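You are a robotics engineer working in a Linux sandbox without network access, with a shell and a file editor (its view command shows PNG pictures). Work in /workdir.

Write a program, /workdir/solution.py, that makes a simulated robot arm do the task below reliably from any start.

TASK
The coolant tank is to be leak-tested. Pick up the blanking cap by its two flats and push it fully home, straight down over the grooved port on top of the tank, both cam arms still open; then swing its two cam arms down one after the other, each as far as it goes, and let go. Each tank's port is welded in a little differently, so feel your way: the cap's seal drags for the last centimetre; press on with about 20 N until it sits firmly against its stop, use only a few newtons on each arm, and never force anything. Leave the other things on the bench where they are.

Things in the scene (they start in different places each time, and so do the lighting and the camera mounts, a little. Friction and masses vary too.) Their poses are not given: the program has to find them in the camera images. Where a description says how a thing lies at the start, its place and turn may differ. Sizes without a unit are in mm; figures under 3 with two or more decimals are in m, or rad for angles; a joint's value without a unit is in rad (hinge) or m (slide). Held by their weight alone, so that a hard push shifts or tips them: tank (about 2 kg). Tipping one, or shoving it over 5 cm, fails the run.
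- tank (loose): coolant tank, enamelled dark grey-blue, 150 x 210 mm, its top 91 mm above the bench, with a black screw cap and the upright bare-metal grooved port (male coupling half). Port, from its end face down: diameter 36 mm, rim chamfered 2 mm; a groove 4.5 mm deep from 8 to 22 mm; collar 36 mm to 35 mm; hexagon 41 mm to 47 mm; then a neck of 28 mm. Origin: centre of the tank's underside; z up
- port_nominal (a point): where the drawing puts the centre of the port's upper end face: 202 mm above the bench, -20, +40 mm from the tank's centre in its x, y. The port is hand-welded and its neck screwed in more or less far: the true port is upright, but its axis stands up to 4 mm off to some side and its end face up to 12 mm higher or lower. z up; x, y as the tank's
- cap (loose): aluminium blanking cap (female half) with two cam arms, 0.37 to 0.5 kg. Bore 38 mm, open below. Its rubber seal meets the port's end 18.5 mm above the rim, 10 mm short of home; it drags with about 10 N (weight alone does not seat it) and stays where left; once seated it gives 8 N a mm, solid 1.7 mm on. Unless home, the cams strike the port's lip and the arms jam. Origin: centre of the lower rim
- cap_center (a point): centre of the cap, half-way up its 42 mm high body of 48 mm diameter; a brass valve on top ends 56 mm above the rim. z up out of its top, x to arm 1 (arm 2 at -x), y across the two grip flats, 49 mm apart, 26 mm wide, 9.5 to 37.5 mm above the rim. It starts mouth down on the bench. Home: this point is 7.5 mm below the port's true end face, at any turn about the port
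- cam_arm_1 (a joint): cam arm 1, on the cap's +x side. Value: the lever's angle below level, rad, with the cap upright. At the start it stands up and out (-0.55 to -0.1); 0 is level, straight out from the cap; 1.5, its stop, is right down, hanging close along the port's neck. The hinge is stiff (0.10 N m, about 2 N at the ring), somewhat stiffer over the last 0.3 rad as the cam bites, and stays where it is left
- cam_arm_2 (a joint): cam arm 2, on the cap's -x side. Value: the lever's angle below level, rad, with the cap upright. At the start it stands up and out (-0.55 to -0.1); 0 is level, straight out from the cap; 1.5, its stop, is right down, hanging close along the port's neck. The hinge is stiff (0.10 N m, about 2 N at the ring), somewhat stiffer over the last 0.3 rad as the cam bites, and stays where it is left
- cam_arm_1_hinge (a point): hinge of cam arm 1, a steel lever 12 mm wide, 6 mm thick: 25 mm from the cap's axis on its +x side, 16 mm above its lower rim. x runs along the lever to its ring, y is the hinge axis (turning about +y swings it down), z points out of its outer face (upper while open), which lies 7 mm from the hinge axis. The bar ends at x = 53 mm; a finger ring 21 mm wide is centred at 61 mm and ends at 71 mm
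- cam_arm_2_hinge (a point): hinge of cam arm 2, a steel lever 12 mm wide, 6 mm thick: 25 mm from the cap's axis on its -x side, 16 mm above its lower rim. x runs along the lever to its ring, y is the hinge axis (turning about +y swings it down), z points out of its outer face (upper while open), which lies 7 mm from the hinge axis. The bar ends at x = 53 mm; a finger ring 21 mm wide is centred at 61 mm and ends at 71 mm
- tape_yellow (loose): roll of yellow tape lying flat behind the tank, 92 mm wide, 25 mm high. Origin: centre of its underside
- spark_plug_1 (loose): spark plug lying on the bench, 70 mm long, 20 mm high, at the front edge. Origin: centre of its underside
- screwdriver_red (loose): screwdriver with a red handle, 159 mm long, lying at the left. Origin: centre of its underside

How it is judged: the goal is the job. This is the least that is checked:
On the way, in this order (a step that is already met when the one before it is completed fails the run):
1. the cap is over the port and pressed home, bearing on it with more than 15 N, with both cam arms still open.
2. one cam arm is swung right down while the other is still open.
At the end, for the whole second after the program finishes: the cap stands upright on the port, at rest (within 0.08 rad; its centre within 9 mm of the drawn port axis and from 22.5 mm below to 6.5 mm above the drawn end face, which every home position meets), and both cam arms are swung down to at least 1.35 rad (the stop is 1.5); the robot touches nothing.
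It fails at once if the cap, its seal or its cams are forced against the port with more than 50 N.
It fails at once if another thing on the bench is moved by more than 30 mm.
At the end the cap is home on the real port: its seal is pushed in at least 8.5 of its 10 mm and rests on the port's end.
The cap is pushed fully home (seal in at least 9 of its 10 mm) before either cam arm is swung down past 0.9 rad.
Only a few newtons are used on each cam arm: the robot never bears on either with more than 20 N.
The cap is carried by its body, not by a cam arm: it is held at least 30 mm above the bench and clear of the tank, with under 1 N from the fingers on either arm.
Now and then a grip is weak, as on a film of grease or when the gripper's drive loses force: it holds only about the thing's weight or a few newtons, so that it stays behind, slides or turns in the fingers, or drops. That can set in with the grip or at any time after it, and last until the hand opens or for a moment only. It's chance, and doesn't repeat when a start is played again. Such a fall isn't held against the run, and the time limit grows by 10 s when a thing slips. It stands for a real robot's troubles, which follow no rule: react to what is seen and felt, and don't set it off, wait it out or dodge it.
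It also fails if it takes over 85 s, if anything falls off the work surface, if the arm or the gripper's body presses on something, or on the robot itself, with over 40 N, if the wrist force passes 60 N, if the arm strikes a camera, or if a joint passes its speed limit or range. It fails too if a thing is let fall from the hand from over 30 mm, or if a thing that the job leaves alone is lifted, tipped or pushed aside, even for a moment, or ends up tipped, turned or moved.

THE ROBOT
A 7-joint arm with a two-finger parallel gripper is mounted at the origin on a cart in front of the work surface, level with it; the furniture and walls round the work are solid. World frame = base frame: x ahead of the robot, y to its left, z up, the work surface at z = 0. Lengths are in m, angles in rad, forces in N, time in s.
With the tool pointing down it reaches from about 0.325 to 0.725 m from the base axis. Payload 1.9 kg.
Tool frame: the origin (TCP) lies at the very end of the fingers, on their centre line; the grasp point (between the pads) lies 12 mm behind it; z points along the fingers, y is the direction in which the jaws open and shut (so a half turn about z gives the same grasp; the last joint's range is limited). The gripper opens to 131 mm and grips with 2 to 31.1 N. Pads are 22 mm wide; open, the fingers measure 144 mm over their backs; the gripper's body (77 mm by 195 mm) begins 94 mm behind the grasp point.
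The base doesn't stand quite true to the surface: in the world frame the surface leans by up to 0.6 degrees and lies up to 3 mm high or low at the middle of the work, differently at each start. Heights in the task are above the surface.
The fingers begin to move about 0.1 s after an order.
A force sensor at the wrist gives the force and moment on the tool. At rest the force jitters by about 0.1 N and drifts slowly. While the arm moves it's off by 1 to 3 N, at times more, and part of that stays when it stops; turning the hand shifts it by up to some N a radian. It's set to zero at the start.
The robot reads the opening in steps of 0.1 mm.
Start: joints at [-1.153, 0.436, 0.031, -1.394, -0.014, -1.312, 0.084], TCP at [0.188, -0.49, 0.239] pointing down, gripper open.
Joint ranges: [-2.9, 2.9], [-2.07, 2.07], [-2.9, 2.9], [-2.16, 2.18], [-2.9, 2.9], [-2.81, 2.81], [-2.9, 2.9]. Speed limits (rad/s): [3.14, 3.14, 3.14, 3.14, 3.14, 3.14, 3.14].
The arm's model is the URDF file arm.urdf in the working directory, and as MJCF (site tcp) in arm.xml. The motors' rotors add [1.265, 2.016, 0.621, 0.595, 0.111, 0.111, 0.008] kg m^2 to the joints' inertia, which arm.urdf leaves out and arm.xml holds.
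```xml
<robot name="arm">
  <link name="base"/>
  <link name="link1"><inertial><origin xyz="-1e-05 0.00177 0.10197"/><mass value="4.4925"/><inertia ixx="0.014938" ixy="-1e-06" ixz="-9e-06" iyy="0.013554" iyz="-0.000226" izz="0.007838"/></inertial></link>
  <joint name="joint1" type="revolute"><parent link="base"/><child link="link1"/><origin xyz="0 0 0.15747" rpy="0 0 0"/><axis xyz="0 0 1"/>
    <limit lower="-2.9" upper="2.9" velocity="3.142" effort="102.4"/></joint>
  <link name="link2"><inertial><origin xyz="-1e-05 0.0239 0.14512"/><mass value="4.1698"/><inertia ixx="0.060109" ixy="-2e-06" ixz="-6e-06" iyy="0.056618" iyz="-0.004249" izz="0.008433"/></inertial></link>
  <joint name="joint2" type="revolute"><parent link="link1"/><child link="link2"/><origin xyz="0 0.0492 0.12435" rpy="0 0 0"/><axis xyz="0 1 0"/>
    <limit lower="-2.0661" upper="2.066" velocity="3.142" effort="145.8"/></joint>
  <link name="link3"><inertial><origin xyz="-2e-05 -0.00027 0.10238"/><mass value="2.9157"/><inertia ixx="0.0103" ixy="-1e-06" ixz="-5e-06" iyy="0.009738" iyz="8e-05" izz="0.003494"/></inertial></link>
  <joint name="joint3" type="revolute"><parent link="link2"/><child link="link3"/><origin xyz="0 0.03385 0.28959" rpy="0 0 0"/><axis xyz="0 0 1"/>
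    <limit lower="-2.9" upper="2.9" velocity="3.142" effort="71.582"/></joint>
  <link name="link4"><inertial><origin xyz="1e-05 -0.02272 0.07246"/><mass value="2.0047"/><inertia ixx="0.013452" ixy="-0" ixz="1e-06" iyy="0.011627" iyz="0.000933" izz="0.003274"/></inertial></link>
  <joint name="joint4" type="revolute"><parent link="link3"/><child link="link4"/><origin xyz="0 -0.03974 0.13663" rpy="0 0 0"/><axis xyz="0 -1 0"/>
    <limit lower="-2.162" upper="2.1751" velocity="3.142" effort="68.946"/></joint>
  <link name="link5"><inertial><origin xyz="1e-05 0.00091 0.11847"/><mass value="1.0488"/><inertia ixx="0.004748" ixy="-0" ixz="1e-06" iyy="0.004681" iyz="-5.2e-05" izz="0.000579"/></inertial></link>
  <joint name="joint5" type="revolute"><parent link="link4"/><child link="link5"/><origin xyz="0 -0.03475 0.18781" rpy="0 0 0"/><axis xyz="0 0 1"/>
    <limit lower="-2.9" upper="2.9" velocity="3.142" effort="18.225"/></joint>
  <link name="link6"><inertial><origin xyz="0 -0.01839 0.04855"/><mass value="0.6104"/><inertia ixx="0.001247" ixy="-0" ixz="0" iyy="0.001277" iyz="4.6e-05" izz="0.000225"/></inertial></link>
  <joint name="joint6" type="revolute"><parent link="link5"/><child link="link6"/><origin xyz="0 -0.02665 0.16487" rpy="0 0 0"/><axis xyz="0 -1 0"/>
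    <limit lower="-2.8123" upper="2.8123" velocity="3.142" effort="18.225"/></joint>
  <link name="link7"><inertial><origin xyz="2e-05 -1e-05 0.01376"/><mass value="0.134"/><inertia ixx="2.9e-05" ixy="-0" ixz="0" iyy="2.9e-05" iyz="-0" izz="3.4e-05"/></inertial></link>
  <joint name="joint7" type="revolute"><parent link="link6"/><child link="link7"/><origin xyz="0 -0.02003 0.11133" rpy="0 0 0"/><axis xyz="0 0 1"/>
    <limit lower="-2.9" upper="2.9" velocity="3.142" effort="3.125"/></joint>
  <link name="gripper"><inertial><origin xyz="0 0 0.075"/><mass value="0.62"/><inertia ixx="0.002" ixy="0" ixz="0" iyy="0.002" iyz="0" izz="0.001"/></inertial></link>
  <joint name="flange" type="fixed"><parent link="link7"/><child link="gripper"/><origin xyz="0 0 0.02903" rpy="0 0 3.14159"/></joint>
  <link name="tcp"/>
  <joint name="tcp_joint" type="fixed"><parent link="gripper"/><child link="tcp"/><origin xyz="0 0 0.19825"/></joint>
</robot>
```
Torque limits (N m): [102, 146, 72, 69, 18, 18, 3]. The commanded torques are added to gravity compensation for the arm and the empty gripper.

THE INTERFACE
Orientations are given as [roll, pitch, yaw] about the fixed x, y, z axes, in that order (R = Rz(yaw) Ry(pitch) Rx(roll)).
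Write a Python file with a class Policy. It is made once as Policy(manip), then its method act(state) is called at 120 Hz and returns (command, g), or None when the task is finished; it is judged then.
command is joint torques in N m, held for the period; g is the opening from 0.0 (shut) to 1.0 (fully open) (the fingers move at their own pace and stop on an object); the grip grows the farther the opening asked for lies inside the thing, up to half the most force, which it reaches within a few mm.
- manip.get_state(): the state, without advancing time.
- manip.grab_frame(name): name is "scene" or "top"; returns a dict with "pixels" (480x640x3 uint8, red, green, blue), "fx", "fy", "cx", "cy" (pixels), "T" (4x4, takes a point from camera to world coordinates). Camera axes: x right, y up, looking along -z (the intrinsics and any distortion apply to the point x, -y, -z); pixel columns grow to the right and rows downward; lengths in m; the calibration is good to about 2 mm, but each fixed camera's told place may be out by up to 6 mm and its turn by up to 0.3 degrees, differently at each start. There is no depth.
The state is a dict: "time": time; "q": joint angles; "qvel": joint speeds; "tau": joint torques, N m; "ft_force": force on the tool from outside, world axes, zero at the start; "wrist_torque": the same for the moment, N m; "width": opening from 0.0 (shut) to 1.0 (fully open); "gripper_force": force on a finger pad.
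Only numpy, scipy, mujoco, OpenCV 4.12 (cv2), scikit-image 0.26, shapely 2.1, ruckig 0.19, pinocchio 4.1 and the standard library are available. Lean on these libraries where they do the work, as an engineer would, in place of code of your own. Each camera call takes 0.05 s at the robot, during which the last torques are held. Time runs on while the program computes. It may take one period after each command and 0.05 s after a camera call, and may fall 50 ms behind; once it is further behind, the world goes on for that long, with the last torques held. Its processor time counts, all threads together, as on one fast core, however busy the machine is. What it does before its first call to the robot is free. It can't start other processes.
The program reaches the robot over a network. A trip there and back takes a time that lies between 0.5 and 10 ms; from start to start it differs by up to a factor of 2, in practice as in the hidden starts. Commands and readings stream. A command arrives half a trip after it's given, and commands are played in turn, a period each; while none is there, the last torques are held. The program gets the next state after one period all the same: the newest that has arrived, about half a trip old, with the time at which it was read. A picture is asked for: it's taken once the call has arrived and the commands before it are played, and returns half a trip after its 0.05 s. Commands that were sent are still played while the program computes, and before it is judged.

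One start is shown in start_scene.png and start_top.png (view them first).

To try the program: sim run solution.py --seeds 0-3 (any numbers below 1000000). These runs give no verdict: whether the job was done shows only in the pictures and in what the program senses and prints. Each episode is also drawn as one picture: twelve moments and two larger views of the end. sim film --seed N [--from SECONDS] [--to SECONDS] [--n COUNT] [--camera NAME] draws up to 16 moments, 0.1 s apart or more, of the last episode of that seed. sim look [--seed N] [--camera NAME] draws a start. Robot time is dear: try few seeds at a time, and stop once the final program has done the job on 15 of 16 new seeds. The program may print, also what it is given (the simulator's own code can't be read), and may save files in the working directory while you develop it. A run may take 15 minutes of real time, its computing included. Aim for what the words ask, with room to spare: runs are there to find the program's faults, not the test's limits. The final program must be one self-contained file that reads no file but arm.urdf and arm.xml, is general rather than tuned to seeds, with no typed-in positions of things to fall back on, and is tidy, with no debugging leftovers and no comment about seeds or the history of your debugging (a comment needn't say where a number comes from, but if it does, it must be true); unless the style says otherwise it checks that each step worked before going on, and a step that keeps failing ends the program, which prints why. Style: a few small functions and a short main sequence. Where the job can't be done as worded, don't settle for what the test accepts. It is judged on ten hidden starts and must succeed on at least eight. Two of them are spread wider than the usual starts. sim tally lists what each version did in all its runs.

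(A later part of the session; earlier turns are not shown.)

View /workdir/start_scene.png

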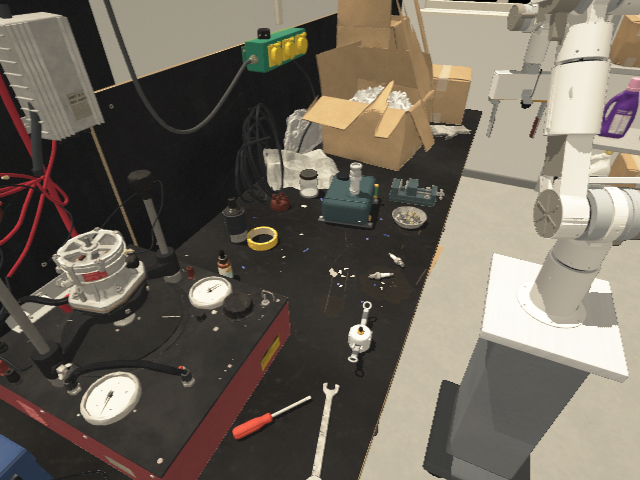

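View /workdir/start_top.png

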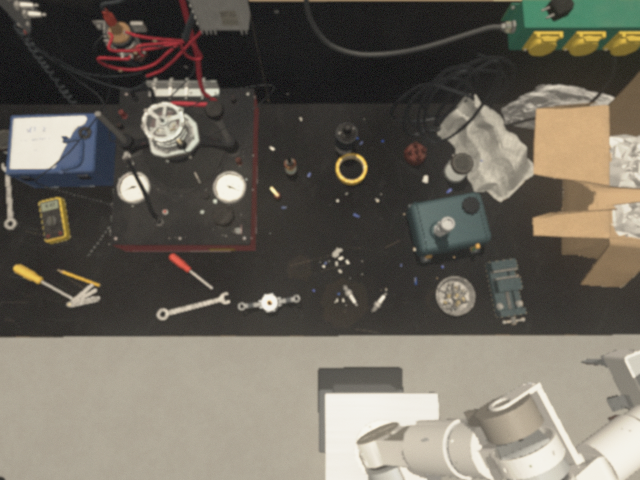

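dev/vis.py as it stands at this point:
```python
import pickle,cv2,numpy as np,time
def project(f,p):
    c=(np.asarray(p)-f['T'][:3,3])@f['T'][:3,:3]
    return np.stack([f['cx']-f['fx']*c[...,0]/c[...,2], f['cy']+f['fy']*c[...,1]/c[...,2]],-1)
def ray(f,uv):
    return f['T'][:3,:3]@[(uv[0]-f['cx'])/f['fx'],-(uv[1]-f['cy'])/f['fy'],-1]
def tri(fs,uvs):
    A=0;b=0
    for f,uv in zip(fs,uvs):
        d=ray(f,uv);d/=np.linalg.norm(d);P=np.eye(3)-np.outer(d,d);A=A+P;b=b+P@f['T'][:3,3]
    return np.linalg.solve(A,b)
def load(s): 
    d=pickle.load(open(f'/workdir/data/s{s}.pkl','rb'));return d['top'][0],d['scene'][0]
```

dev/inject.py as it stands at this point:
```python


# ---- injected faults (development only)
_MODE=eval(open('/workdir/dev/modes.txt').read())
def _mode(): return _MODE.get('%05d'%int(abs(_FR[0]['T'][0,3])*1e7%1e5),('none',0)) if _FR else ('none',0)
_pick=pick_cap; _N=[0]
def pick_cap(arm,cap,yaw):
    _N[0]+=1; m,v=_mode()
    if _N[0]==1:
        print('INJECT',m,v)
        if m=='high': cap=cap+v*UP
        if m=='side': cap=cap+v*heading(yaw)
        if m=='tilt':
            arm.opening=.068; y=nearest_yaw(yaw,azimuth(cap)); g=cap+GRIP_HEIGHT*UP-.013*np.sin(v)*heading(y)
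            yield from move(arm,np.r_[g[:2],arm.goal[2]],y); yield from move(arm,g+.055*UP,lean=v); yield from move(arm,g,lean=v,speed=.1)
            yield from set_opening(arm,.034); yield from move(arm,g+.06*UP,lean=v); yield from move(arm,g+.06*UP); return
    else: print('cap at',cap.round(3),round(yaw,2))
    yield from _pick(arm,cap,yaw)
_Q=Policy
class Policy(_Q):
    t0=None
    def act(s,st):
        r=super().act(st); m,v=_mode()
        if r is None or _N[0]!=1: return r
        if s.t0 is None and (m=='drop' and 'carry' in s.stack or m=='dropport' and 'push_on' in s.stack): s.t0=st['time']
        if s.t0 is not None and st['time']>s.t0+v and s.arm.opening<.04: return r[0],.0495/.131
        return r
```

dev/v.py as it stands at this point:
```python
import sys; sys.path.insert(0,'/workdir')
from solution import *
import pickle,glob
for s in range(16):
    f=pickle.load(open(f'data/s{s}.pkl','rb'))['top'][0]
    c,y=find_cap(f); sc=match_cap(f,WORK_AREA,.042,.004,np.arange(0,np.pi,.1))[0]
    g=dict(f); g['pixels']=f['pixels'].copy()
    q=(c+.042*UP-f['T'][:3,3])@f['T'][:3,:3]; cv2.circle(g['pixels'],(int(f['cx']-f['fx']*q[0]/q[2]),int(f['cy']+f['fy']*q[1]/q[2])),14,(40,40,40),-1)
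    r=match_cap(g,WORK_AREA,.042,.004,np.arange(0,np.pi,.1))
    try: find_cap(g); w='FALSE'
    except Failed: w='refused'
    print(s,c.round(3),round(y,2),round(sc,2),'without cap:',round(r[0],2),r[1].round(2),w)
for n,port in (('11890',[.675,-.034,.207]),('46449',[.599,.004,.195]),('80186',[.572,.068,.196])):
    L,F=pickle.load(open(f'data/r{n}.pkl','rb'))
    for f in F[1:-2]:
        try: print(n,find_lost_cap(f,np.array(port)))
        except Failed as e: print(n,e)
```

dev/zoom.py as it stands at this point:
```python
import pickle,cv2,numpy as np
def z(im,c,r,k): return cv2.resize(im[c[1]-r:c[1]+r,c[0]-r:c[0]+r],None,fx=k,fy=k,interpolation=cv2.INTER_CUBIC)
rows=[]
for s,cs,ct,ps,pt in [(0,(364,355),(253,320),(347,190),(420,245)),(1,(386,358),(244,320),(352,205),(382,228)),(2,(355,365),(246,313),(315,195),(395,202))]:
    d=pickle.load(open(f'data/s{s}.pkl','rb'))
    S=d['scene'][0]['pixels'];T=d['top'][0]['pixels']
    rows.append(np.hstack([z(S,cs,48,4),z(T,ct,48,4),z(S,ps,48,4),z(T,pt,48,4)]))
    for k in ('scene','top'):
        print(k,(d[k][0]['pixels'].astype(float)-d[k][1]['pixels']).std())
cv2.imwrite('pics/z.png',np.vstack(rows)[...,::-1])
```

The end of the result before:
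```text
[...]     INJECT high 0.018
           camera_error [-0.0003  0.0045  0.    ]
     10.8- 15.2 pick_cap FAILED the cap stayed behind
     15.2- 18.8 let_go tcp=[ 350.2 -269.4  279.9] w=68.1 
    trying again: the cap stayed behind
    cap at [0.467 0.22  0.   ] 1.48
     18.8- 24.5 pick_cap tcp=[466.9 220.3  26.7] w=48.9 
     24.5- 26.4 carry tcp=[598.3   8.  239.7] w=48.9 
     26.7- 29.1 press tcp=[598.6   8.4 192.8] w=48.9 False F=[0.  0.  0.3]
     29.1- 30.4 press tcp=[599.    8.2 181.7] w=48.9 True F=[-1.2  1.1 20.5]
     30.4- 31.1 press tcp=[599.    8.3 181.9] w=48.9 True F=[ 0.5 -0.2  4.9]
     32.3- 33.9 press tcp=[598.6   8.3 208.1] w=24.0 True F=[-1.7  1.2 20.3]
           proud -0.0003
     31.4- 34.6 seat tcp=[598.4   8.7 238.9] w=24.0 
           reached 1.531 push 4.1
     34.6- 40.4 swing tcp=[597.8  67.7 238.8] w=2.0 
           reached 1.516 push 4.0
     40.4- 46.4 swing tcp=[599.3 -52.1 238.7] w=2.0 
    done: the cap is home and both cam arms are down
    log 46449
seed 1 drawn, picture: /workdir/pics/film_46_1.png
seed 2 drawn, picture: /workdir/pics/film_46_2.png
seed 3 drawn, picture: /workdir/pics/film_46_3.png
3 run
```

```bash
cd /workdir; cat solution.py
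```

```text
"""Fit a cam-lock blanking cap to the port of a coolant tank.

The top camera finds the port and the cap to about a centimetre. The fingers then
feel where the port really is, which also corrects the camera. Every step is a
generator that sets the arm's goal and yields once per control period.
"""
from contextlib import suppress
from itertools import chain, zip_longest

import cv2
import mujoco
import numpy as np
from scipy.spatial.transform import Rotation

DT = 1 / 120
UP = np.array([0.0, 0.0, 1.0])
MAX_OPENING, FINGER_HALF_WIDTH = 0.131, 0.011
WORK_AREA = (0.15, 0.88, -0.42, 0.60)      # searched x and y range
LOOKOUT = np.array([0.35, -0.27, 0.28])    # the arm leaves the top camera's view free here

PORT_Z, PORT_RADIUS = 0.202, 0.018
CAP_HEIGHT, CAP_RADIUS, CAP_FLATS = 0.042, 0.024, 0.049
SEAL_DEPTH, HOME_DEPTH = 0.0185, 0.0285    # cap's rim below the port's end face
HINGE_RADIUS, HINGE_HEIGHT, LEVER_FACE = 0.025, 0.016, 0.007

GRIP_HEIGHT = 0.012                        # fingertips above the cap's rim
CLEARANCE = 0.045 * UP                     # fingertips above the port when travelling
PUSH_RADIUS, PUSH_LEAN = 0.050, 0.2        # where a lever is pushed; the hand leans outward
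LEVER_GIVE = 0.003                         # measured: a lever's stop is felt this much late
LIGHT_FORCE, SEAT_FORCE = 4.5, 21.0
STOP_FORCE, JAM_FORCE = 4.0, 9.0           # on a lever; a harder push can slide the tank


class Failed(Exception):
    """A step did not work; the message says why."""


def heading(angle):
    return np.array([np.cos(angle), np.sin(angle), 0.0])


def azimuth(point):
    return np.arctan2(point[1], point[0])


def nearest_yaw(yaw, reference):
    """The yaw, give or take half turns, that is closest to the reference."""
    return yaw - np.pi * np.round((yaw - reference) / np.pi)


# ---------------------------------------------------------------- vision

def plan_view(frame, area, z, step):
    """World points on a level grid at height z, and the frame's colours there."""
    x, y = np.mgrid[area[0]:area[1]:step, area[2]:area[3]:step]
    points = np.dstack([x, y, np.full_like(x, z)])
    c = ((points - frame["T"][:3, 3]) @ frame["T"][:3, :3]).astype("f4")
    u = frame["cx"] - frame["fx"] * c[..., 0] / c[..., 2]
    v = frame["cy"] + frame["fy"] * c[..., 1] / c[..., 2]
    return points, cv2.remap(frame["pixels"], u, v, cv2.INTER_LINEAR).astype("f4") / 255


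def largest_blob(mask, min_pixels, name):
    count, labels, stats, _ = cv2.connectedComponentsWithStats(mask.astype("u1"))
    if count < 2 or stats[1:, cv2.CC_STAT_AREA].max() < min_pixels:
        raise Failed(f"the {name} is not in sight")
    return labels == 1 + stats[1:, cv2.CC_STAT_AREA].argmax()


def enamel(view):
    """Where a plan view of the work area has the tank's blue-green."""
    redness = cv2.GaussianBlur(cv2.cvtColor(view, cv2.COLOR_RGB2Lab)[..., 1], (0, 0), 2)
    return (redness < np.median(redness) - 4).astype("u1")


def find_port(frame):
    """Centre of the port's end face, supposing that it is at its drawn height."""
    points, view = plan_view(frame, WORK_AREA, PORT_Z, 0.0015)
    tank = largest_blob(cv2.morphologyEx(enamel(view), cv2.MORPH_OPEN, np.ones((13, 13))), 5000, "tank")
    hull = cv2.convexHull(cv2.findNonZero(tank.astype("u1")))
    inside = cv2.fillConvexPoly(np.zeros(tank.shape, "u1"), hull, 1) > 0
    red = view[..., 0]
    metal = red > (np.median(red[tank]) + np.percentile(red[inside], 98)) / 2
    port = points[largest_blob(metal & inside, 250, "port")]
    # The port's flank shows towards the camera; its far half disc is all end face.
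    away = heading(azimuth(port.mean(0) - frame["T"][:3, 3]))
    depth = port @ away
    half_disc = port[depth > np.percentile(depth, 99) + 0.001 - PORT_RADIUS]
    return half_disc.mean(0) - away * 4 * PORT_RADIUS / (3 * np.pi)


def cap_template(yaw, step):
    """Brightness of the open cap seen from above, and the mask where it counts."""
    x, y = np.mgrid[-0.104:0.1041:step, -0.104:0.1041:step]
    u, v = abs(x * np.cos(yaw) + y * np.sin(yaw)), abs(y * np.cos(yaw) - x * np.sin(yaw))
    r, ring = np.hypot(u, v), np.hypot(u - 0.083, v)
    parts = [r < 0.006, r < CAP_RADIUS + 0.001, ring < 0.005, ring < 0.0105, (v < 0.006) & (u < 0.08)]
    shade = np.select(parts, [0.5, 1.0, 0.1, 0.7, 0.6]).astype("f4")
    mask = (r < 0.036) | ((v < 0.016) & (u < 0.1))
    return cv2.GaussianBlur(shade, (0, 0), 0.002 / step), mask.astype("f4")


def match_cap(frame, area, z, step, yaws):
    """The best (score, centre, yaw) of the template, with a spot of brass at its centre."""
    points, view = plan_view(frame, area, z, step)
    yellow = cv2.cvtColor(view, cv2.COLOR_RGB2Lab)[..., 2]
    spot, around = (cv2.GaussianBlur(yellow, (0, 0), sigma / step) for sigma in (0.003, 0.012))
    grey, matches = view.mean(2), []
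    for yaw in yaws:
        template, mask = cap_template(yaw, step)
        centres = (slice(len(mask) // 2, -(len(mask) // 2)),) * 2
        score = cv2.matchTemplate(grey, template, cv2.TM_CCOEFF_NORMED, mask=mask)
        valid = (abs(score) <= 1) & ((spot - around)[centres] > 5)
        _, best, _, (j, i) = cv2.minMaxLoc(np.where(valid, score, 0))
        matches.append((best, points[centres][i, j], yaw))
    return max(matches, key=lambda match: match[0])


def find_cap(frame, level=0.0):
    """Centre of the cap's rim and direction of its arms, supposing it stands at that level."""
    z = level + CAP_HEIGHT
    _, (x, y, _), yaw = match_cap(frame, WORK_AREA, z, 0.004, np.arange(0, np.pi, 0.1))
    near = (x - 0.112, x + 0.112, y - 0.112, y + 0.112)
    score, top, yaw = match_cap(frame, near, z, 0.001, yaw + np.linspace(-0.08, 0.08, 9))
    if score < 0.6:
        raise Failed("no upright cap is in sight")
    return top - CAP_HEIGHT * UP, yaw


def find_lost_cap(frame, port):
    """Like find_cap, for a cap that may have been left on the port."""
    with suppress(Failed):
        cap, yaw = find_cap(frame, port[2] - SEAL_DEPTH)
        if np.linalg.norm((cap - port)[:2]) < 0.012:
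            return cap, yaw
    cap, yaw = find_cap(frame)
    points, view = plan_view(frame, WORK_AREA, CAP_HEIGHT, 0.0015)
    if enamel(view)[np.linalg.norm((points - cap)[..., :2], axis=2) < 0.045].mean() > 0.2:
        raise Failed("the cap has fallen onto the tank, too near the port to grip")
    return cap, yaw


# ---------------------------------------------------------------- servo

class Arm:
    """Tracks goal = [x, y, z, roll, pitch, yaw]; all angles zero is pointing down."""

    BANDWIDTH, INTEGRAL_RATE = 20.0, 4.0
    DRY_FRICTION = np.array([0.8, 1.3, 0.5, 0.55, 0.14, 0.14, 0.025])
    VISCOUS_FRICTION = np.array([0.6, 0.9, 0.4, 0.35, 0.2, 0.2, 0.07])
    STRAIGHTEST_ELBOW = -0.15
    FLIP = np.diag([1.0, -1.0, -1.0])

    def __init__(self):
        self.model = mujoco.MjModel.from_xml_path("arm.xml")
        self.data = mujoco.MjData(self.model)
        self.goal, self.opening = None, MAX_OPENING
        self.force, self.v_ref, self.integral = np.zeros(3), np.zeros(7), np.zeros(7)

    def kinematics(self, q):
        self.data.qpos[:] = q
        mujoco.mj_fwdPosition(self.model, self.data)
        jacobian = np.zeros((6, 7))
        mujoco.mj_jacSite(self.model, self.data, jacobian[:3], jacobian[3:], 0)
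        turn = Rotation.from_matrix(self.data.site_xmat[0].reshape(3, 3) @ self.FLIP)
        return self.data.site_xpos[0].copy(), turn, jacobian

    def sense(self, state):
        self.q, self.v, self.compliant = state["q"], state["qvel"], False
        self.width, self.pad_force = state["width"] * MAX_OPENING, state["gripper_force"]
        self.force = self.force + 0.3 * (state["ft_force"] - self.force)
        self.tcp, turn, _ = self.kinematics(self.q)
        self.inertia = np.zeros((7, 7))
        mujoco.mj_fullM(self.model, self.data, self.inertia)
        if self.goal is None:
            self.goal, self.q_ref = np.r_[self.tcp, turn.as_euler("xyz")], self.q

    def ik_step(self, q):
        """A damped least-squares step with joint 3 held; at full reach the elbow is held too."""
        tcp, turn, jacobian = self.kinematics(q)
        twist = (Rotation.from_euler("xyz", self.goal[3:]) * turn.inv()).as_rotvec()
        error = np.r_[self.goal[:3] - tcp, 0.1 * twist]
        jacobian[3:] *= 0.1
        for held in (2, 3):
            jacobian[:, held] = 0
            stepped = q + np.linalg.solve(jacobian.T @ jacobian + 2e-5 * np.eye(7), jacobian.T @ error)
            if stepped[3] < self.STRAIGHTEST_ELBOW:
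                break
        return stepped

    def torque(self):
        q_ref = self.ik_step(self.ik_step(self.q_ref))
        v_ref = (q_ref - self.q_ref) / DT
        a_ref = (v_ref - self.v_ref) / DT
        self.q_ref, self.v_ref = q_ref, v_ref
        spring = self.inertia @ (q_ref - 1.5 * DT * v_ref - self.q) * self.BANDWIDTH ** 2
        if not self.compliant:
            self.integral += self.INTEGRAL_RATE * DT * spring
        friction = self.DRY_FRICTION * np.tanh(v_ref / 0.01) + self.VISCOUS_FRICTION * v_ref
        damping = 1.6 * self.BANDWIDTH * (v_ref - self.v)
        return self.inertia @ (a_ref + damping) + spring + self.integral + friction


# ---------------------------------------------------------------- motions

def wait(seconds):
    for _ in range(round(seconds / DT)):
        yield


def shift(arm, change, speed):
    """Add a smooth change to the goal; several can run at once."""
    distance = np.linalg.norm(change[:3]) + 0.3 * abs(change[4])
    wrist_turn = abs(change[5] - azimuth(arm.goal + change) + azimuth(arm.goal))
    seconds = max(0.3, 1.9 * distance / speed, np.sqrt(5 * distance), 0.9 * wrist_turn)
    u = np.linspace(0, 1, round(seconds / DT))
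    for share in np.diff(u ** 3 * (10 - 15 * u + 6 * u * u)):
        arm.goal += share * change
        yield


def move(arm, point, yaw=None, lean=0.0, speed=0.5):
    """A smooth straight move."""
    end = np.r_[point, 0.0, lean, arm.goal[5] if yaw is None else yaw]
    yield from shift(arm, end - arm.goal, speed)


def guarded(arm, motion, limit, name):
    """Run a motion, and stop it if the hand runs into something."""
    zero = arm.force
    for _ in motion:
        if np.linalg.norm(arm.force - zero) > limit:
            arm.goal[:3] = arm.tcp
            raise Failed(f"the hand bumped into something {name}")
        yield


def set_opening(arm, opening):
    arm.opening = opening
    yield from wait(0.25 + abs(opening - arm.width) / 0.2)


def touch(arm, direction, reach):
    """Creep along until a finger touches; return the TCP's place then."""
    zero = arm.force
    for _ in wait(reach / 0.02):
        if arm.pad_force > 0.1 or np.linalg.norm(arm.force - zero) > 4:
            return arm.tcp
        arm.goal[:3] += 0.02 * DT * direction
        yield
    raise Failed("the port was not felt where it was seen")


def press(arm, zero, force, floor, speed=0.02):
    """Bear down, giving way sideways, until the force stays or the TCP is at the floor.

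    Returns whether the hand came to rest with that force.
    """
    heights = []
    for _ in wait(6):
        load = arm.force - zero
        arm.compliant = abs(load[2]) > 1.5
        sideways = load[:2] - np.clip(load[:2], -0.8, 0.8)
        arm.goal[:2] += np.clip(0.004 * sideways, -0.01, 0.01) * DT
        arm.goal[2] += np.clip(max(0.002, speed / force) * (load[2] - force), -speed, speed) * DT
        heights = heights + [arm.tcp[2]] if abs(load[2] - force) < 2.5 else []
        if len(heights) > 36 and np.ptp(heights[-36:]) < 0.0003:
            return True
        if arm.tcp[2] < floor:
            break
        yield
    return False


# ---------------------------------------------------------------- steps

def feel_port(arm, seen):
    """Touch the port on its end face and from two sides; return the face's centre."""
    port, yaw = seen.copy(), azimuth(seen)
    arm.opening = 0.008
    yield from move(arm, port + CLEARANCE, yaw)
    yield from move(arm, port + 0.025 * UP)
    port[2] = (yield from touch(arm, -UP, 0.05))[2]
    yield from move(arm, port + 0.008 * UP)
    yield from set_opening(arm, 0.072)
    yield from guarded(arm, move(arm, port - 0.014 * UP, speed=0.06), 5, "beside the port")
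    for hand_yaw in (yaw, yaw + np.pi / 2):
        yield from move(arm, port - 0.014 * UP, hand_yaw)
        across = heading(hand_yaw + np.pi / 2)
        contact = yield from touch(arm, across, 0.036)
        port += across * ((contact - port) @ across - arm.width / 2 + PORT_RADIUS)
    yield from move(arm, port - 0.014 * UP)
    yield from move(arm, port + CLEARANCE)
    return port


def holding(arm):
    return abs(arm.width - CAP_FLATS) < 0.004 and arm.pad_force > 1


def check_grip(arm):
    if not holding(arm):
        raise Failed("the cap slipped out of the fingers")


def pick_cap(arm, cap, yaw):
    """Grip the cap by its flats, and check by its weight that it lifts."""
    grip = cap + GRIP_HEIGHT * UP
    arm.opening = CAP_FLATS + 0.019
    yield from move(arm, np.r_[cap[:2], arm.goal[2]], nearest_yaw(yaw, azimuth(cap)))
    yield from move(arm, grip + 0.055 * UP)
    yield from guarded(arm, move(arm, grip, speed=0.1), 7, "beside the cap")
    yield from wait(0.1)
    zero = arm.force
    yield from set_opening(arm, CAP_FLATS - 0.015)
    yield from move(arm, grip + 0.015 * UP, speed=0.06)
    yield from wait(0.3)
    if not holding(arm) or zero[2] - arm.force[2] < 2.8:
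        raise Failed("the cap stayed behind")


def carry(arm, port):
    """Bring the cap over the port, its arms square to the robot's reach."""
    yaw = azimuth(port) + nearest_yaw(np.pi / 2, arm.goal[5] - azimuth(arm.goal))
    change = np.r_[port + CLEARANCE, 0.0, 0.0, yaw] - arm.goal
    rise = change * [0, 0, 1, 0, 0, 0]
    # Setting off half-way up clears the tank and the port.
    across = chain(wait(0.5), shift(arm, change - rise, 0.6), wait(0.25))
    for _ in zip_longest(shift(arm, rise, 0.5), across):
        yield
    check_grip(arm)


def push_on(arm, port):
    """Find the port's mouth with a light touch, push the cap down it and let go."""
    zero, along = arm.force, heading(arm.goal[5])
    rim_level = port[2] + GRIP_HEIGHT
    # The jaws centre the cap across its flats, so it is searched for along its arms.
    for offset in (0.0, 0.0035, -0.0035, 0.007, -0.007):
        yield from move(arm, np.r_[(port + offset * along)[:2], arm.goal[2]])
        yield from press(arm, zero, LIGHT_FORCE, rim_level - 0.014)
        check_grip(arm)
        if arm.tcp[2] < rim_level - 0.010:
            break
        yield from move(arm, arm.tcp + 0.005 * UP)
    else:
        raise Failed("the cap does not go over the port")
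    yield from press(arm, zero, SEAT_FORCE, rim_level - HOME_DEPTH - 0.008)
    yield from press(arm, zero, LIGHT_FORCE, port[2] - HOME_DEPTH)
    yield from set_opening(arm, CAP_FLATS + 0.016)


def let_go(arm, cap):
    """Stand the cap back where it was if it is still held, and clear the camera's view."""
    level = LOOKOUT[2]
    if arm.tcp[2] > cap[2] + 0.04:
        for point in (np.r_[arm.goal[:2], level], np.r_[cap[:2], level], cap + 0.05 * UP):
            if holding(arm):
                yield from move(arm, point)
    if holding(arm):
        yield from press(arm, arm.force, LIGHT_FORCE, cap[2] + GRIP_HEIGHT - 0.006)
    yield from set_opening(arm, CAP_FLATS + 0.019)
    yield from move(arm, np.r_[arm.goal[:2], level])
    yield from move(arm, LOOKOUT, azimuth(LOOKOUT) + arm.goal[5] - azimuth(arm.goal))
    yield from wait(0.2)


def seat(arm, port):
    """Press on the cap's top, where no grip can slip, and check by its height that it is home."""
    top = port + (CAP_HEIGHT - HOME_DEPTH) * UP
    yield from move(arm, top + 0.016 * UP)
    yield from set_opening(arm, 0.024)
    firm = yield from press(arm, arm.force, SEAT_FORCE, top[2] - 0.006)
    proud = arm.tcp[2] - top[2]
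    yield from move(arm, port + CLEARANCE, speed=0.1)
    if not firm or proud > 0.0005:
        raise Failed(f"the cap is not home: its top is {1000 * proud:+.1f} mm off")


def swing(arm, port, side):
    """Push one cam arm down to its stop with the edge of the shut fingers."""
    out = side * heading(arm.goal[5])
    hinge = port + HINGE_RADIUS * out + (HINGE_HEIGHT - HOME_DEPTH) * UP
    face = LEVER_FACE - LEVER_GIVE

    def normal(angle):
        return np.sin(angle) * out + np.cos(angle) * UP

    def fingertip(angle):
        stand_off = face + FINGER_HALF_WIDTH * abs(np.sin(angle - PUSH_LEAN))
        return hinge + PUSH_RADIUS * normal(angle + np.pi / 2) + stand_off * normal(angle)

    angle, lean = -0.75, side * PUSH_LEAN
    arm.opening = 0.002
    yield from move(arm, np.r_[fingertip(angle)[:2], arm.goal[2]], lean=lean)
    yield from move(arm, fingertip(angle), lean=lean)
    zero = arm.force
    while True:
        edge = arm.tcp - FINGER_HALF_WIDTH * normal(PUSH_LEAN + np.pi / 2) - hinge
        reached = np.arctan2(-edge[2], edge @ out) + face / np.linalg.norm(edge)
        push = 2 * arm.pad_force    # the reading is the mean of the two pads
        at_stop = reached > 1.42 and push > STOP_FORCE
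        if at_stop or reached > 1.6 or angle > 1.8 or np.linalg.norm(arm.force - zero) > JAM_FORCE:
            break
        angle += np.interp(angle, [-0.75, -0.6, 1.1, 1.4], [0.3, 0.9, 0.9, 0.25]) * DT
        arm.goal[:3] = fingertip(angle)
        yield
    yield from move(arm, arm.tcp + 0.018 * normal(reached), lean=lean, speed=0.07)
    yield from move(arm, np.r_[arm.goal[:2], port[2] + CLEARANCE[2]], lean=lean)
    if reached < 1.42 or push < 1:
        raise Failed(f"a cam arm is not at its stop: {push:.1f} N at {reached:.2f} rad")


def retry(arm, tries, step, *args):
    """Repeat a step at the port that failed, from clear above it."""
    for left in reversed(range(tries)):
        try:
            return (yield from step(arm, *args))
        except Failed as why:
            if not left:
                raise
            print(f"trying again: {why}")
            yield from move(arm, np.r_[arm.goal[:2], max(arm.goal[2], PORT_Z + CLEARANCE[2])])


def fit_cap(arm, manip, cap, yaw, port, camera_error):
    """Get the cap onto the port; after a slip, find it and pick it up again."""
    for left in reversed(range(4)):
        try:
            yield from pick_cap(arm, cap + camera_error, yaw)
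            yield from carry(arm, port)
            return (yield from push_on(arm, port))
        except Failed as why:
            yield from let_go(arm, cap + camera_error)
            if not left:
                raise
            print(f"trying again: {why}")
            cap, yaw = find_lost_cap(manip.grab_frame("top"), port - camera_error)


def job(arm, manip):
    frame = manip.grab_frame("top")
    seen = find_port(frame)
    cap, yaw = find_cap(frame)
    yield from wait(0.1)
    port = yield from retry(arm, 2, feel_port, seen)
    eye = frame["T"][:3, 3]
    camera_error = port - eye - (seen - eye) * (port[2] - eye[2]) / (seen[2] - eye[2])
    yield from fit_cap(arm, manip, cap, yaw, port, camera_error)
    yield from retry(arm, 2, seat, port)
    for side in (1, -1):
        yield from retry(arm, 2, swing, port, side)
    yield from wait(0.3)
    print("done: the cap is home and both cam arms are down")


class Policy:
    def __init__(self, manip):
        self.arm = Arm()
        self.job = job(self.arm, manip)

    def act(self, state):
        self.arm.sense(state)
        try:
            next(self.job)
        except StopIteration:
            return None
        except Failed as why:
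            print(f"giving up: {why}")
            return None
        return self.arm.torque(), self.arm.opening / MAX_OPENING
```

```bash
cd /workdir; cp solution.py dev/prev.py; python - <<'E'
s=open('solution.py').read()
def rep(a,b):
    global s
    assert s.count(a)==1,a
    s=s.replace(a,b)
rep('''    hull = cv2.convexHull(cv2.findNonZero(tank.astype("u1")))
    inside = cv2.fillConvexPoly(np.zeros(tank.shape, "u1"), hull, 1) > 0
''','''    inside = cv2.morphologyEx(tank.astype("u1"), cv2.MORPH_CLOSE, np.ones((41, 41))) > 0
''')
rep("np.percentile(red[inside], 98)","np.percentile(red[inside], 99)")
rep("""        arm.compliant = abs(load[2]) > 1.5
        sideways = load[:2] - np.clip(load[:2], -0.8, 0.8)
        arm.goal[:2] += np.clip(0.004 * sideways, -0.01, 0.01) * DT
""","""        arm.compliant = np.linalg.norm(load) > 1.8
        if arm.compliant:
            sideways = load[:2] - np.clip(load[:2], -0.8, 0.8)
            arm.goal[:2] += np.clip(0.004 * sideways, -0.01, 0.01) * DT
""")
rep('''    """Tracks goal = [x, y, z, roll, pitch, yaw]; all angles zero is pointing down."""
''','''    """Tracks goal = [x, y, z, roll, pitch, yaw]; all angles zero is pointing down.

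    Setting `compliant` freezes the integrator for that period, which leaves a plain spring.
    """
''')
open('solution.py','w').write(s)
E
cat > dev/v3.py <<'E'
import sys; sys.path[:0]=['/workdir','/workdir/dev']
import solution as S, prev as P, pickle, numpy as np, cv2
from vis import project
for s in range(16):
    f=pickle.load(open(f'data/s{s}.pkl','rb'))['top'][0]
    p=S.find_port(f); out=[((p-P.find_port(f))*1e3).round(1)[:2]]
    uv=project(f,p); im=f['pixels']
    e=cv2.morphologyEx(S.enamel(im.astype('f4')/255),cv2.MORPH_OPEN,np.ones((7,7))); e[:120]=0; e[330:]=0
    m=np.zeros(e.shape,'u1'); cv2.fillConvexPoly(m,cv2.convexHull(cv2.findNonZero(S.largest_blob(e,10,'').astype('u1'))),1); m=cv2.dilate(m,np.ones((3,3)))>0
    for tgt in ((450,262),(465,255),(460,275),(450,170)):
        d=(np.array(tgt)-uv).round().astype(int); g=im.copy(); g[cv2.dilate(m.astype('u1'),np.ones((7,7)))>0]=(45,43,42)
        m2=np.roll(m,d[::-1],(0,1)); g[m2]=np.roll(im,d[::-1],(0,1))[m2]; h=dict(f,pixels=g)
        out.append('%.1f/%.1f'%tuple(np.linalg.norm(project(f,M.find_port(h))-uv-d)*2.5 for M in (S,P)))
    print(s,*out)
E
python dev/v3.py
```

```text
0 [0.1 0. ] 0.1/0.3 0.1/0.3 0.5/0.2 0.6/1.0
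1 [-0.3  0.2] 0.1/0.3 0.1/0.5 0.0/0.4 0.6/1.1
2 [-0.5  0.1] 0.4/0.2 0.5/0.0 0.5/0.3 0.5/0.8
3 [-0.4  0.2] 0.1/0.2 0.2/0.4 0.2/0.1 0.7/1.1
4 [0.  0.1] 0.4/0.4 0.4/0.3 0.0/0.1 0.8/1.3
5 [-0.1  0.1] 0.2/0.1 0.3/0.5 0.2/0.3 1.1/1.1
6 [0. 0.] 0.1/0.1 0.2/0.2 0.0/0.2 0.7/0.9
7 [-0.4  0.6] 0.2/0.4 0.1/0.5 0.2/0.3 0.5/1.1
8 [0.1 0.2] 0.3/0.3 0.3/0.3 0.5/0.5 0.8/0.8
9 [-0.1  0.3] 0.5/0.0 0.3/0.3 0.5/0.1 0.7/1.1
10 [-0.6  0.1] 0.1/0.7 0.3/0.6 0.3/0.2 0.6/1.3
11 [-0.2  0.7] 0.1/0.6 0.1/0.5 0.2/0.6 1.2/1.3
12 [-0.2  0.1] 0.4/0.3 0.2/0.3 0.3/0.2 0.6/0.6
13 [-0.3  0.2] 0.3/0.1 0.4/0.1 0.7/0.3 0.3/0.8
14 [-0.2  0. ] 0.5/0.4 0.5/0.3 0.3/0.2 1.4/1.5
15 [-0.   0.1] 0.6/0.7 0.4/0.3 0.8/0.6 0.5/0.5
```

```bash
cd /workdir; sim run solution.py --seeds 100-107 | sed 's/(forces.*limit)//' | tee dev/f1.log
```

```text
seed 100: ran (40.37 s, 0.36 s of it while the program computed)
  peaks : {'wrist_N': 20.29, 'joint_speed': 0.67}
  printed:
    done: the cap is home and both cam arms are down
seed 101: ran (53.68 s, 0.88 s of it while the program computed)
  peaks : {'wrist_N': 20.46, 'joint_speed': 0.67}
  printed:
    trying again: the cap stayed behind
    done: the cap is home and both cam arms are down
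seed 102: ran (39.38 s, 0.36 s of it while the program computed)
  peaks : {'wrist_N': 20.41, 'joint_speed': 0.66}
  printed:
    done: the cap is home and both cam arms are down
seed 103: ran (39.18 s, 0.33 s of it while the program computed)
  peaks : {'wrist_N': 20.24, 'joint_speed': 0.67}
  printed:
    done: the cap is home and both cam arms are down
seed 104: ran (38.74 s, 0.28 s of it while the program computed)
  peaks : {'wrist_N': 20.26, 'joint_speed': 0.67}
  printed:
    done: the cap is home and both cam arms are down
seed 105: ran (40.05 s, 0.32 s of it while the program computed)
  peaks : {'wrist_N': 20.35, 'joint_speed': 0.66}
  printed:
    done: the cap is home and both cam arms are down
seed 106: ran (38.95 s, 0.38 s of it while the program computed)
  peaks : {'wrist_N': 20.33, 'joint_speed': 0.66}
  printed:
    done: the cap is home and both cam arms are down
seed 107: ran (39.92 s, 0.31 s of it while the program computed)
  peaks : {'wrist_N': 20.53, 'joint_speed': 0.67}
  printed:
    done: the cap is home and both cam arms are down
seed 100 drawn, picture: /workdir/pics/film_54_100.png
seed 101 drawn, picture: /workdir/pics/film_54_101.png
seed 102 drawn, picture: /workdir/pics/film_54_102.png
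seed 103 drawn, picture: /workdir/pics/film_54_103.png
seed 104 drawn, picture: /workdir/pics/film_54_104.png
seed 105 drawn, picture: /workdir/pics/film_54_105.png
seed 106 drawn, picture: /workdir/pics/film_54_106.png
seed 107 drawn, picture: /workdir/pics/film_54_107.png
8 run
```

```bash
cd /workdir; sim run solution.py --seeds 108-115 | sed 's/(forces.*limit)//' | tee dev/f2.log; sim tally | tail -7; python - <<'E'
import cv2,glob,numpy as np
T=[]
for s in range(100,116):
    im=cv2.imread(sorted(glob.glob(f'pics/film_*_{s}.png'))[-1])
    a=cv2.resize(im[800:930,860:990],None,fx=2.9,fy=2.9,interpolation=cv2.INTER_CUBIC)
    a=cv2.convertScaleAbs(a,alpha=1.4); cv2.putText(a,str(s),(4,18),0,.6,(0,255,255),2); T.append(a)
cv2.imwrite('pics/z.png',np.vstack([np.hstack(T[i:i+4]) for i in range(0,16,4)]))
E
```

View /workdir/pics/z.png

```text
seed 108: ran (38.98 s, 0.36 s of it while the program computed)
  peaks : {'wrist_N': 20.37, 'joint_speed': 0.66}
  printed:
    done: the cap is home and both cam arms are down
seed 109: ran (38.61 s, 0.36 s of it while the program computed)
  peaks : {'wrist_N': 20.36, 'joint_speed': 0.66}
  printed:
    done: the cap is home and both cam arms are down
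seed 110: ran (39.11 s, 0.35 s of it while the program computed)
  peaks : {'wrist_N': 20.31, 'joint_speed': 0.67}
  printed:
    done: the cap is home and both cam arms are down
seed 111: ran (39.77 s, 0.36 s of it while the program computed)
  peaks : {'wrist_N': 20.42, 'joint_speed': 0.67}
  printed:
    done: the cap is home and both cam arms are down
seed 112: ran (38.67 s, 0.33 s of it while the program computed)
  peaks : {'wrist_N': 20.33, 'joint_speed': 0.67}
  printed:
    done: the cap is home and both cam arms are down
seed 113: ran (39.78 s, 0.35 s of it while the program computed)
  peaks : {'wrist_N': 20.58, 'joint_speed': 0.68}
  printed:
    done: the cap is home and both cam arms are down
seed 114: ran (38.98 s, 0.35 s of it while the program computed)
  peaks : {'wrist_N': 20.33, 'joint_speed': 0.68}
  printed:
    done: the cap is home and both cam arms are down
seed 115: ran (38.87 s, 0.33 s of it while the program computed)
  peaks : {'wrist_N': 20.44, 'joint_speed': 0.66}
  printed:
    done: the cap is home and both cam arms are down
seed 108 drawn, picture: /workdir/pics/film_62_108.png
seed 109 drawn, picture: /workdir/pics/film_62_109.png
seed 110 drawn, picture: /workdir/pics/film_62_110.png
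seed 111 drawn, picture: /workdir/pics/film_62_111.png
seed 112 drawn, picture: /workdir/pics/film_62_112.png
seed 113 drawn, picture: /workdir/pics/film_62_113.png
seed 114 drawn, picture: /workdir/pics/film_62_114.png
seed 115 drawn, picture: /workdir/pics/film_62_115.png
8 run
version 4, dev/logged.py: 1 runs, on seeds 0; peak wrist force 27 N, highest fall 0 mm, largest shift of a thing to be left alone 4 mm
version 5, dev/logged.py: 6 runs, on seeds 1-6; peak wrist force 21 N, highest fall 0 mm, largest shift of a thing to be left alone 4 mm
version 6, dev/logged.py: 10 runs, on seeds 7-16; peak wrist force 21 N, highest fall 0 mm, largest shift of a thing to be left alone 4 mm
version 7, dev/injected.py: 6 runs, on seeds 1-6; peak wrist force 61 N, highest fall 191 mm, largest shift of a thing to be left alone 4 mm
version 8, dev/logged.py: 1 runs, on seeds 14; peak wrist force 20 N, highest fall 0 mm, largest shift of a thing to be left alone 4 mm
version 9, dev/injected.py: 3 runs, on seeds 1-3; peak wrist force 20 N, highest fall 33 mm, largest shift of a thing to be left alone 4 mm
version 10, solution.py as it stands: 16 runs, on seeds 100-115; peak wrist force 21 N, highest fall 0 mm, largest shift of a thing to be left alone 4 mm
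```

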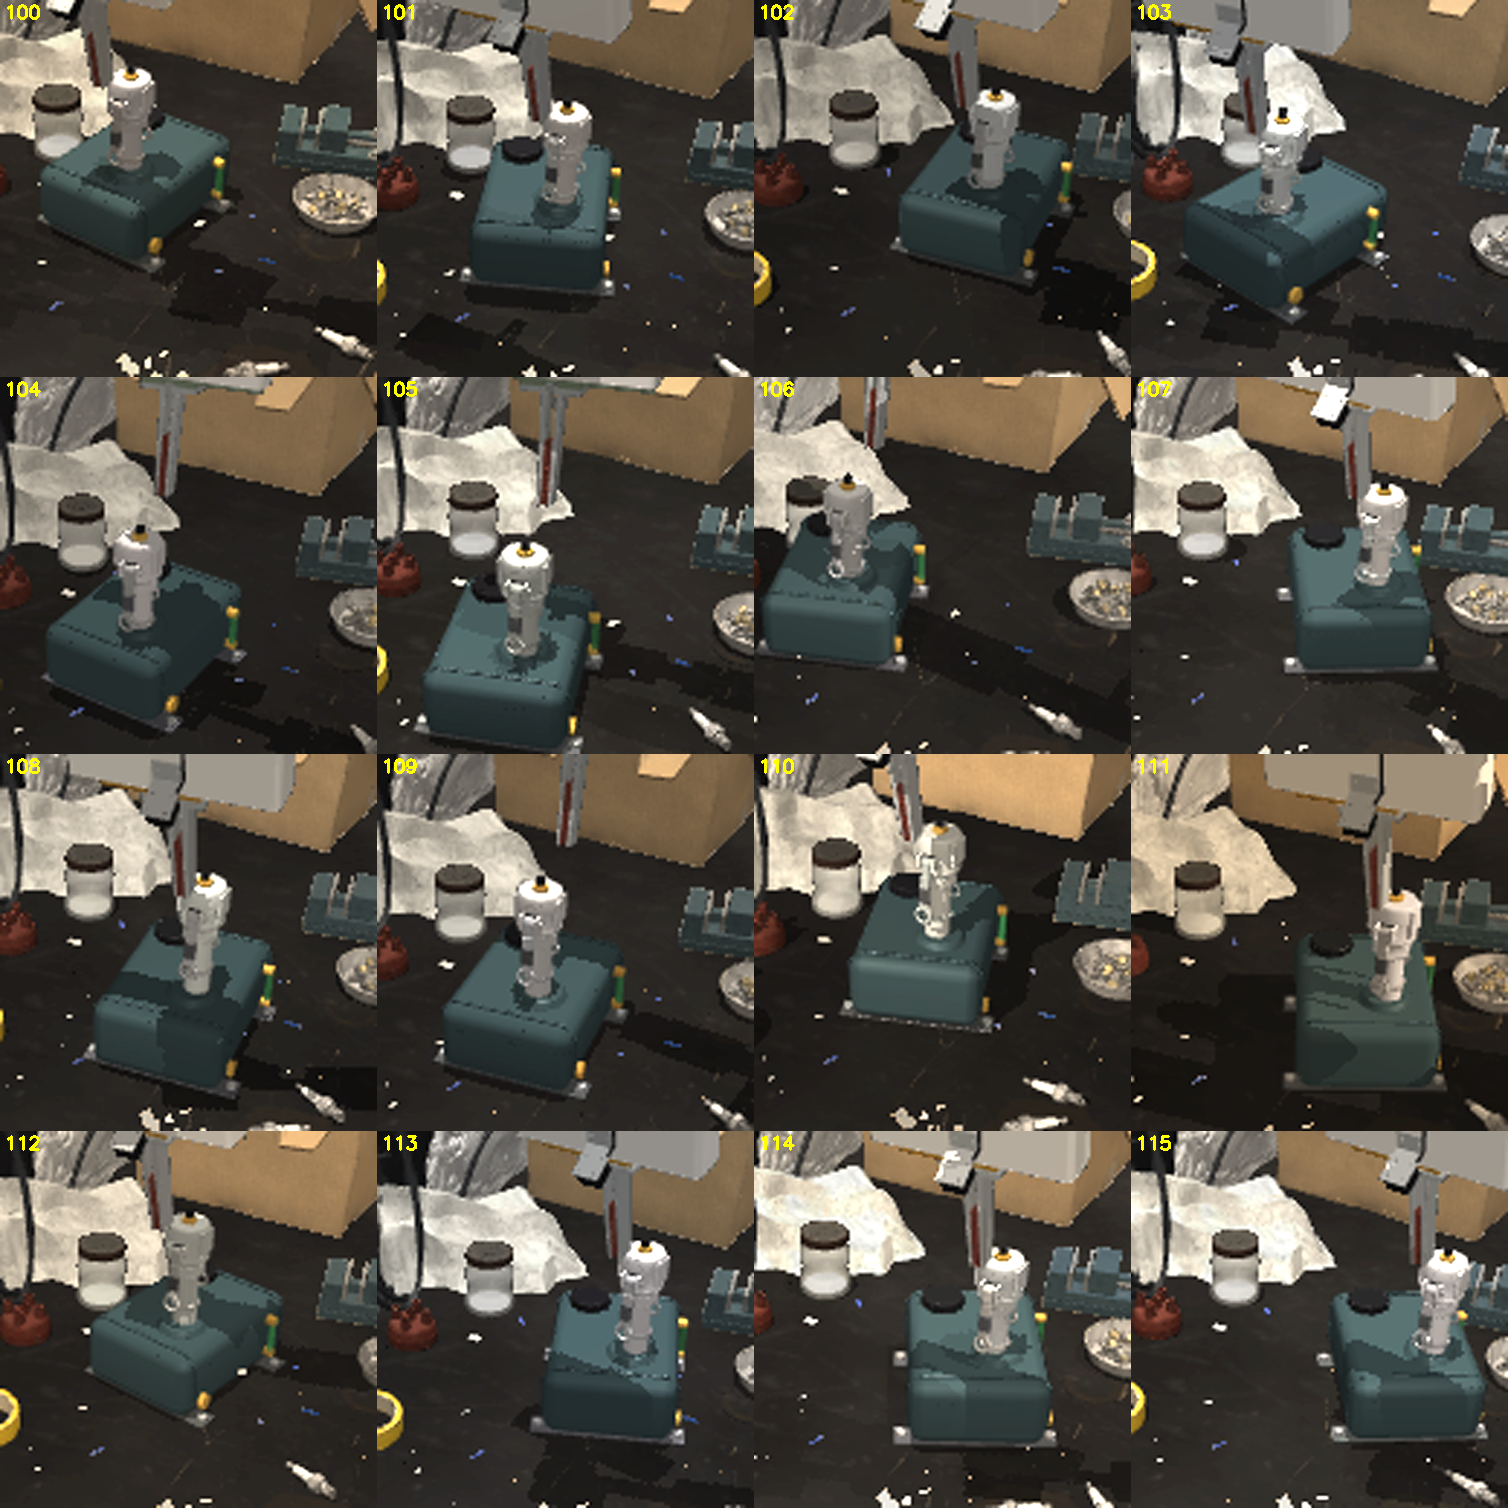

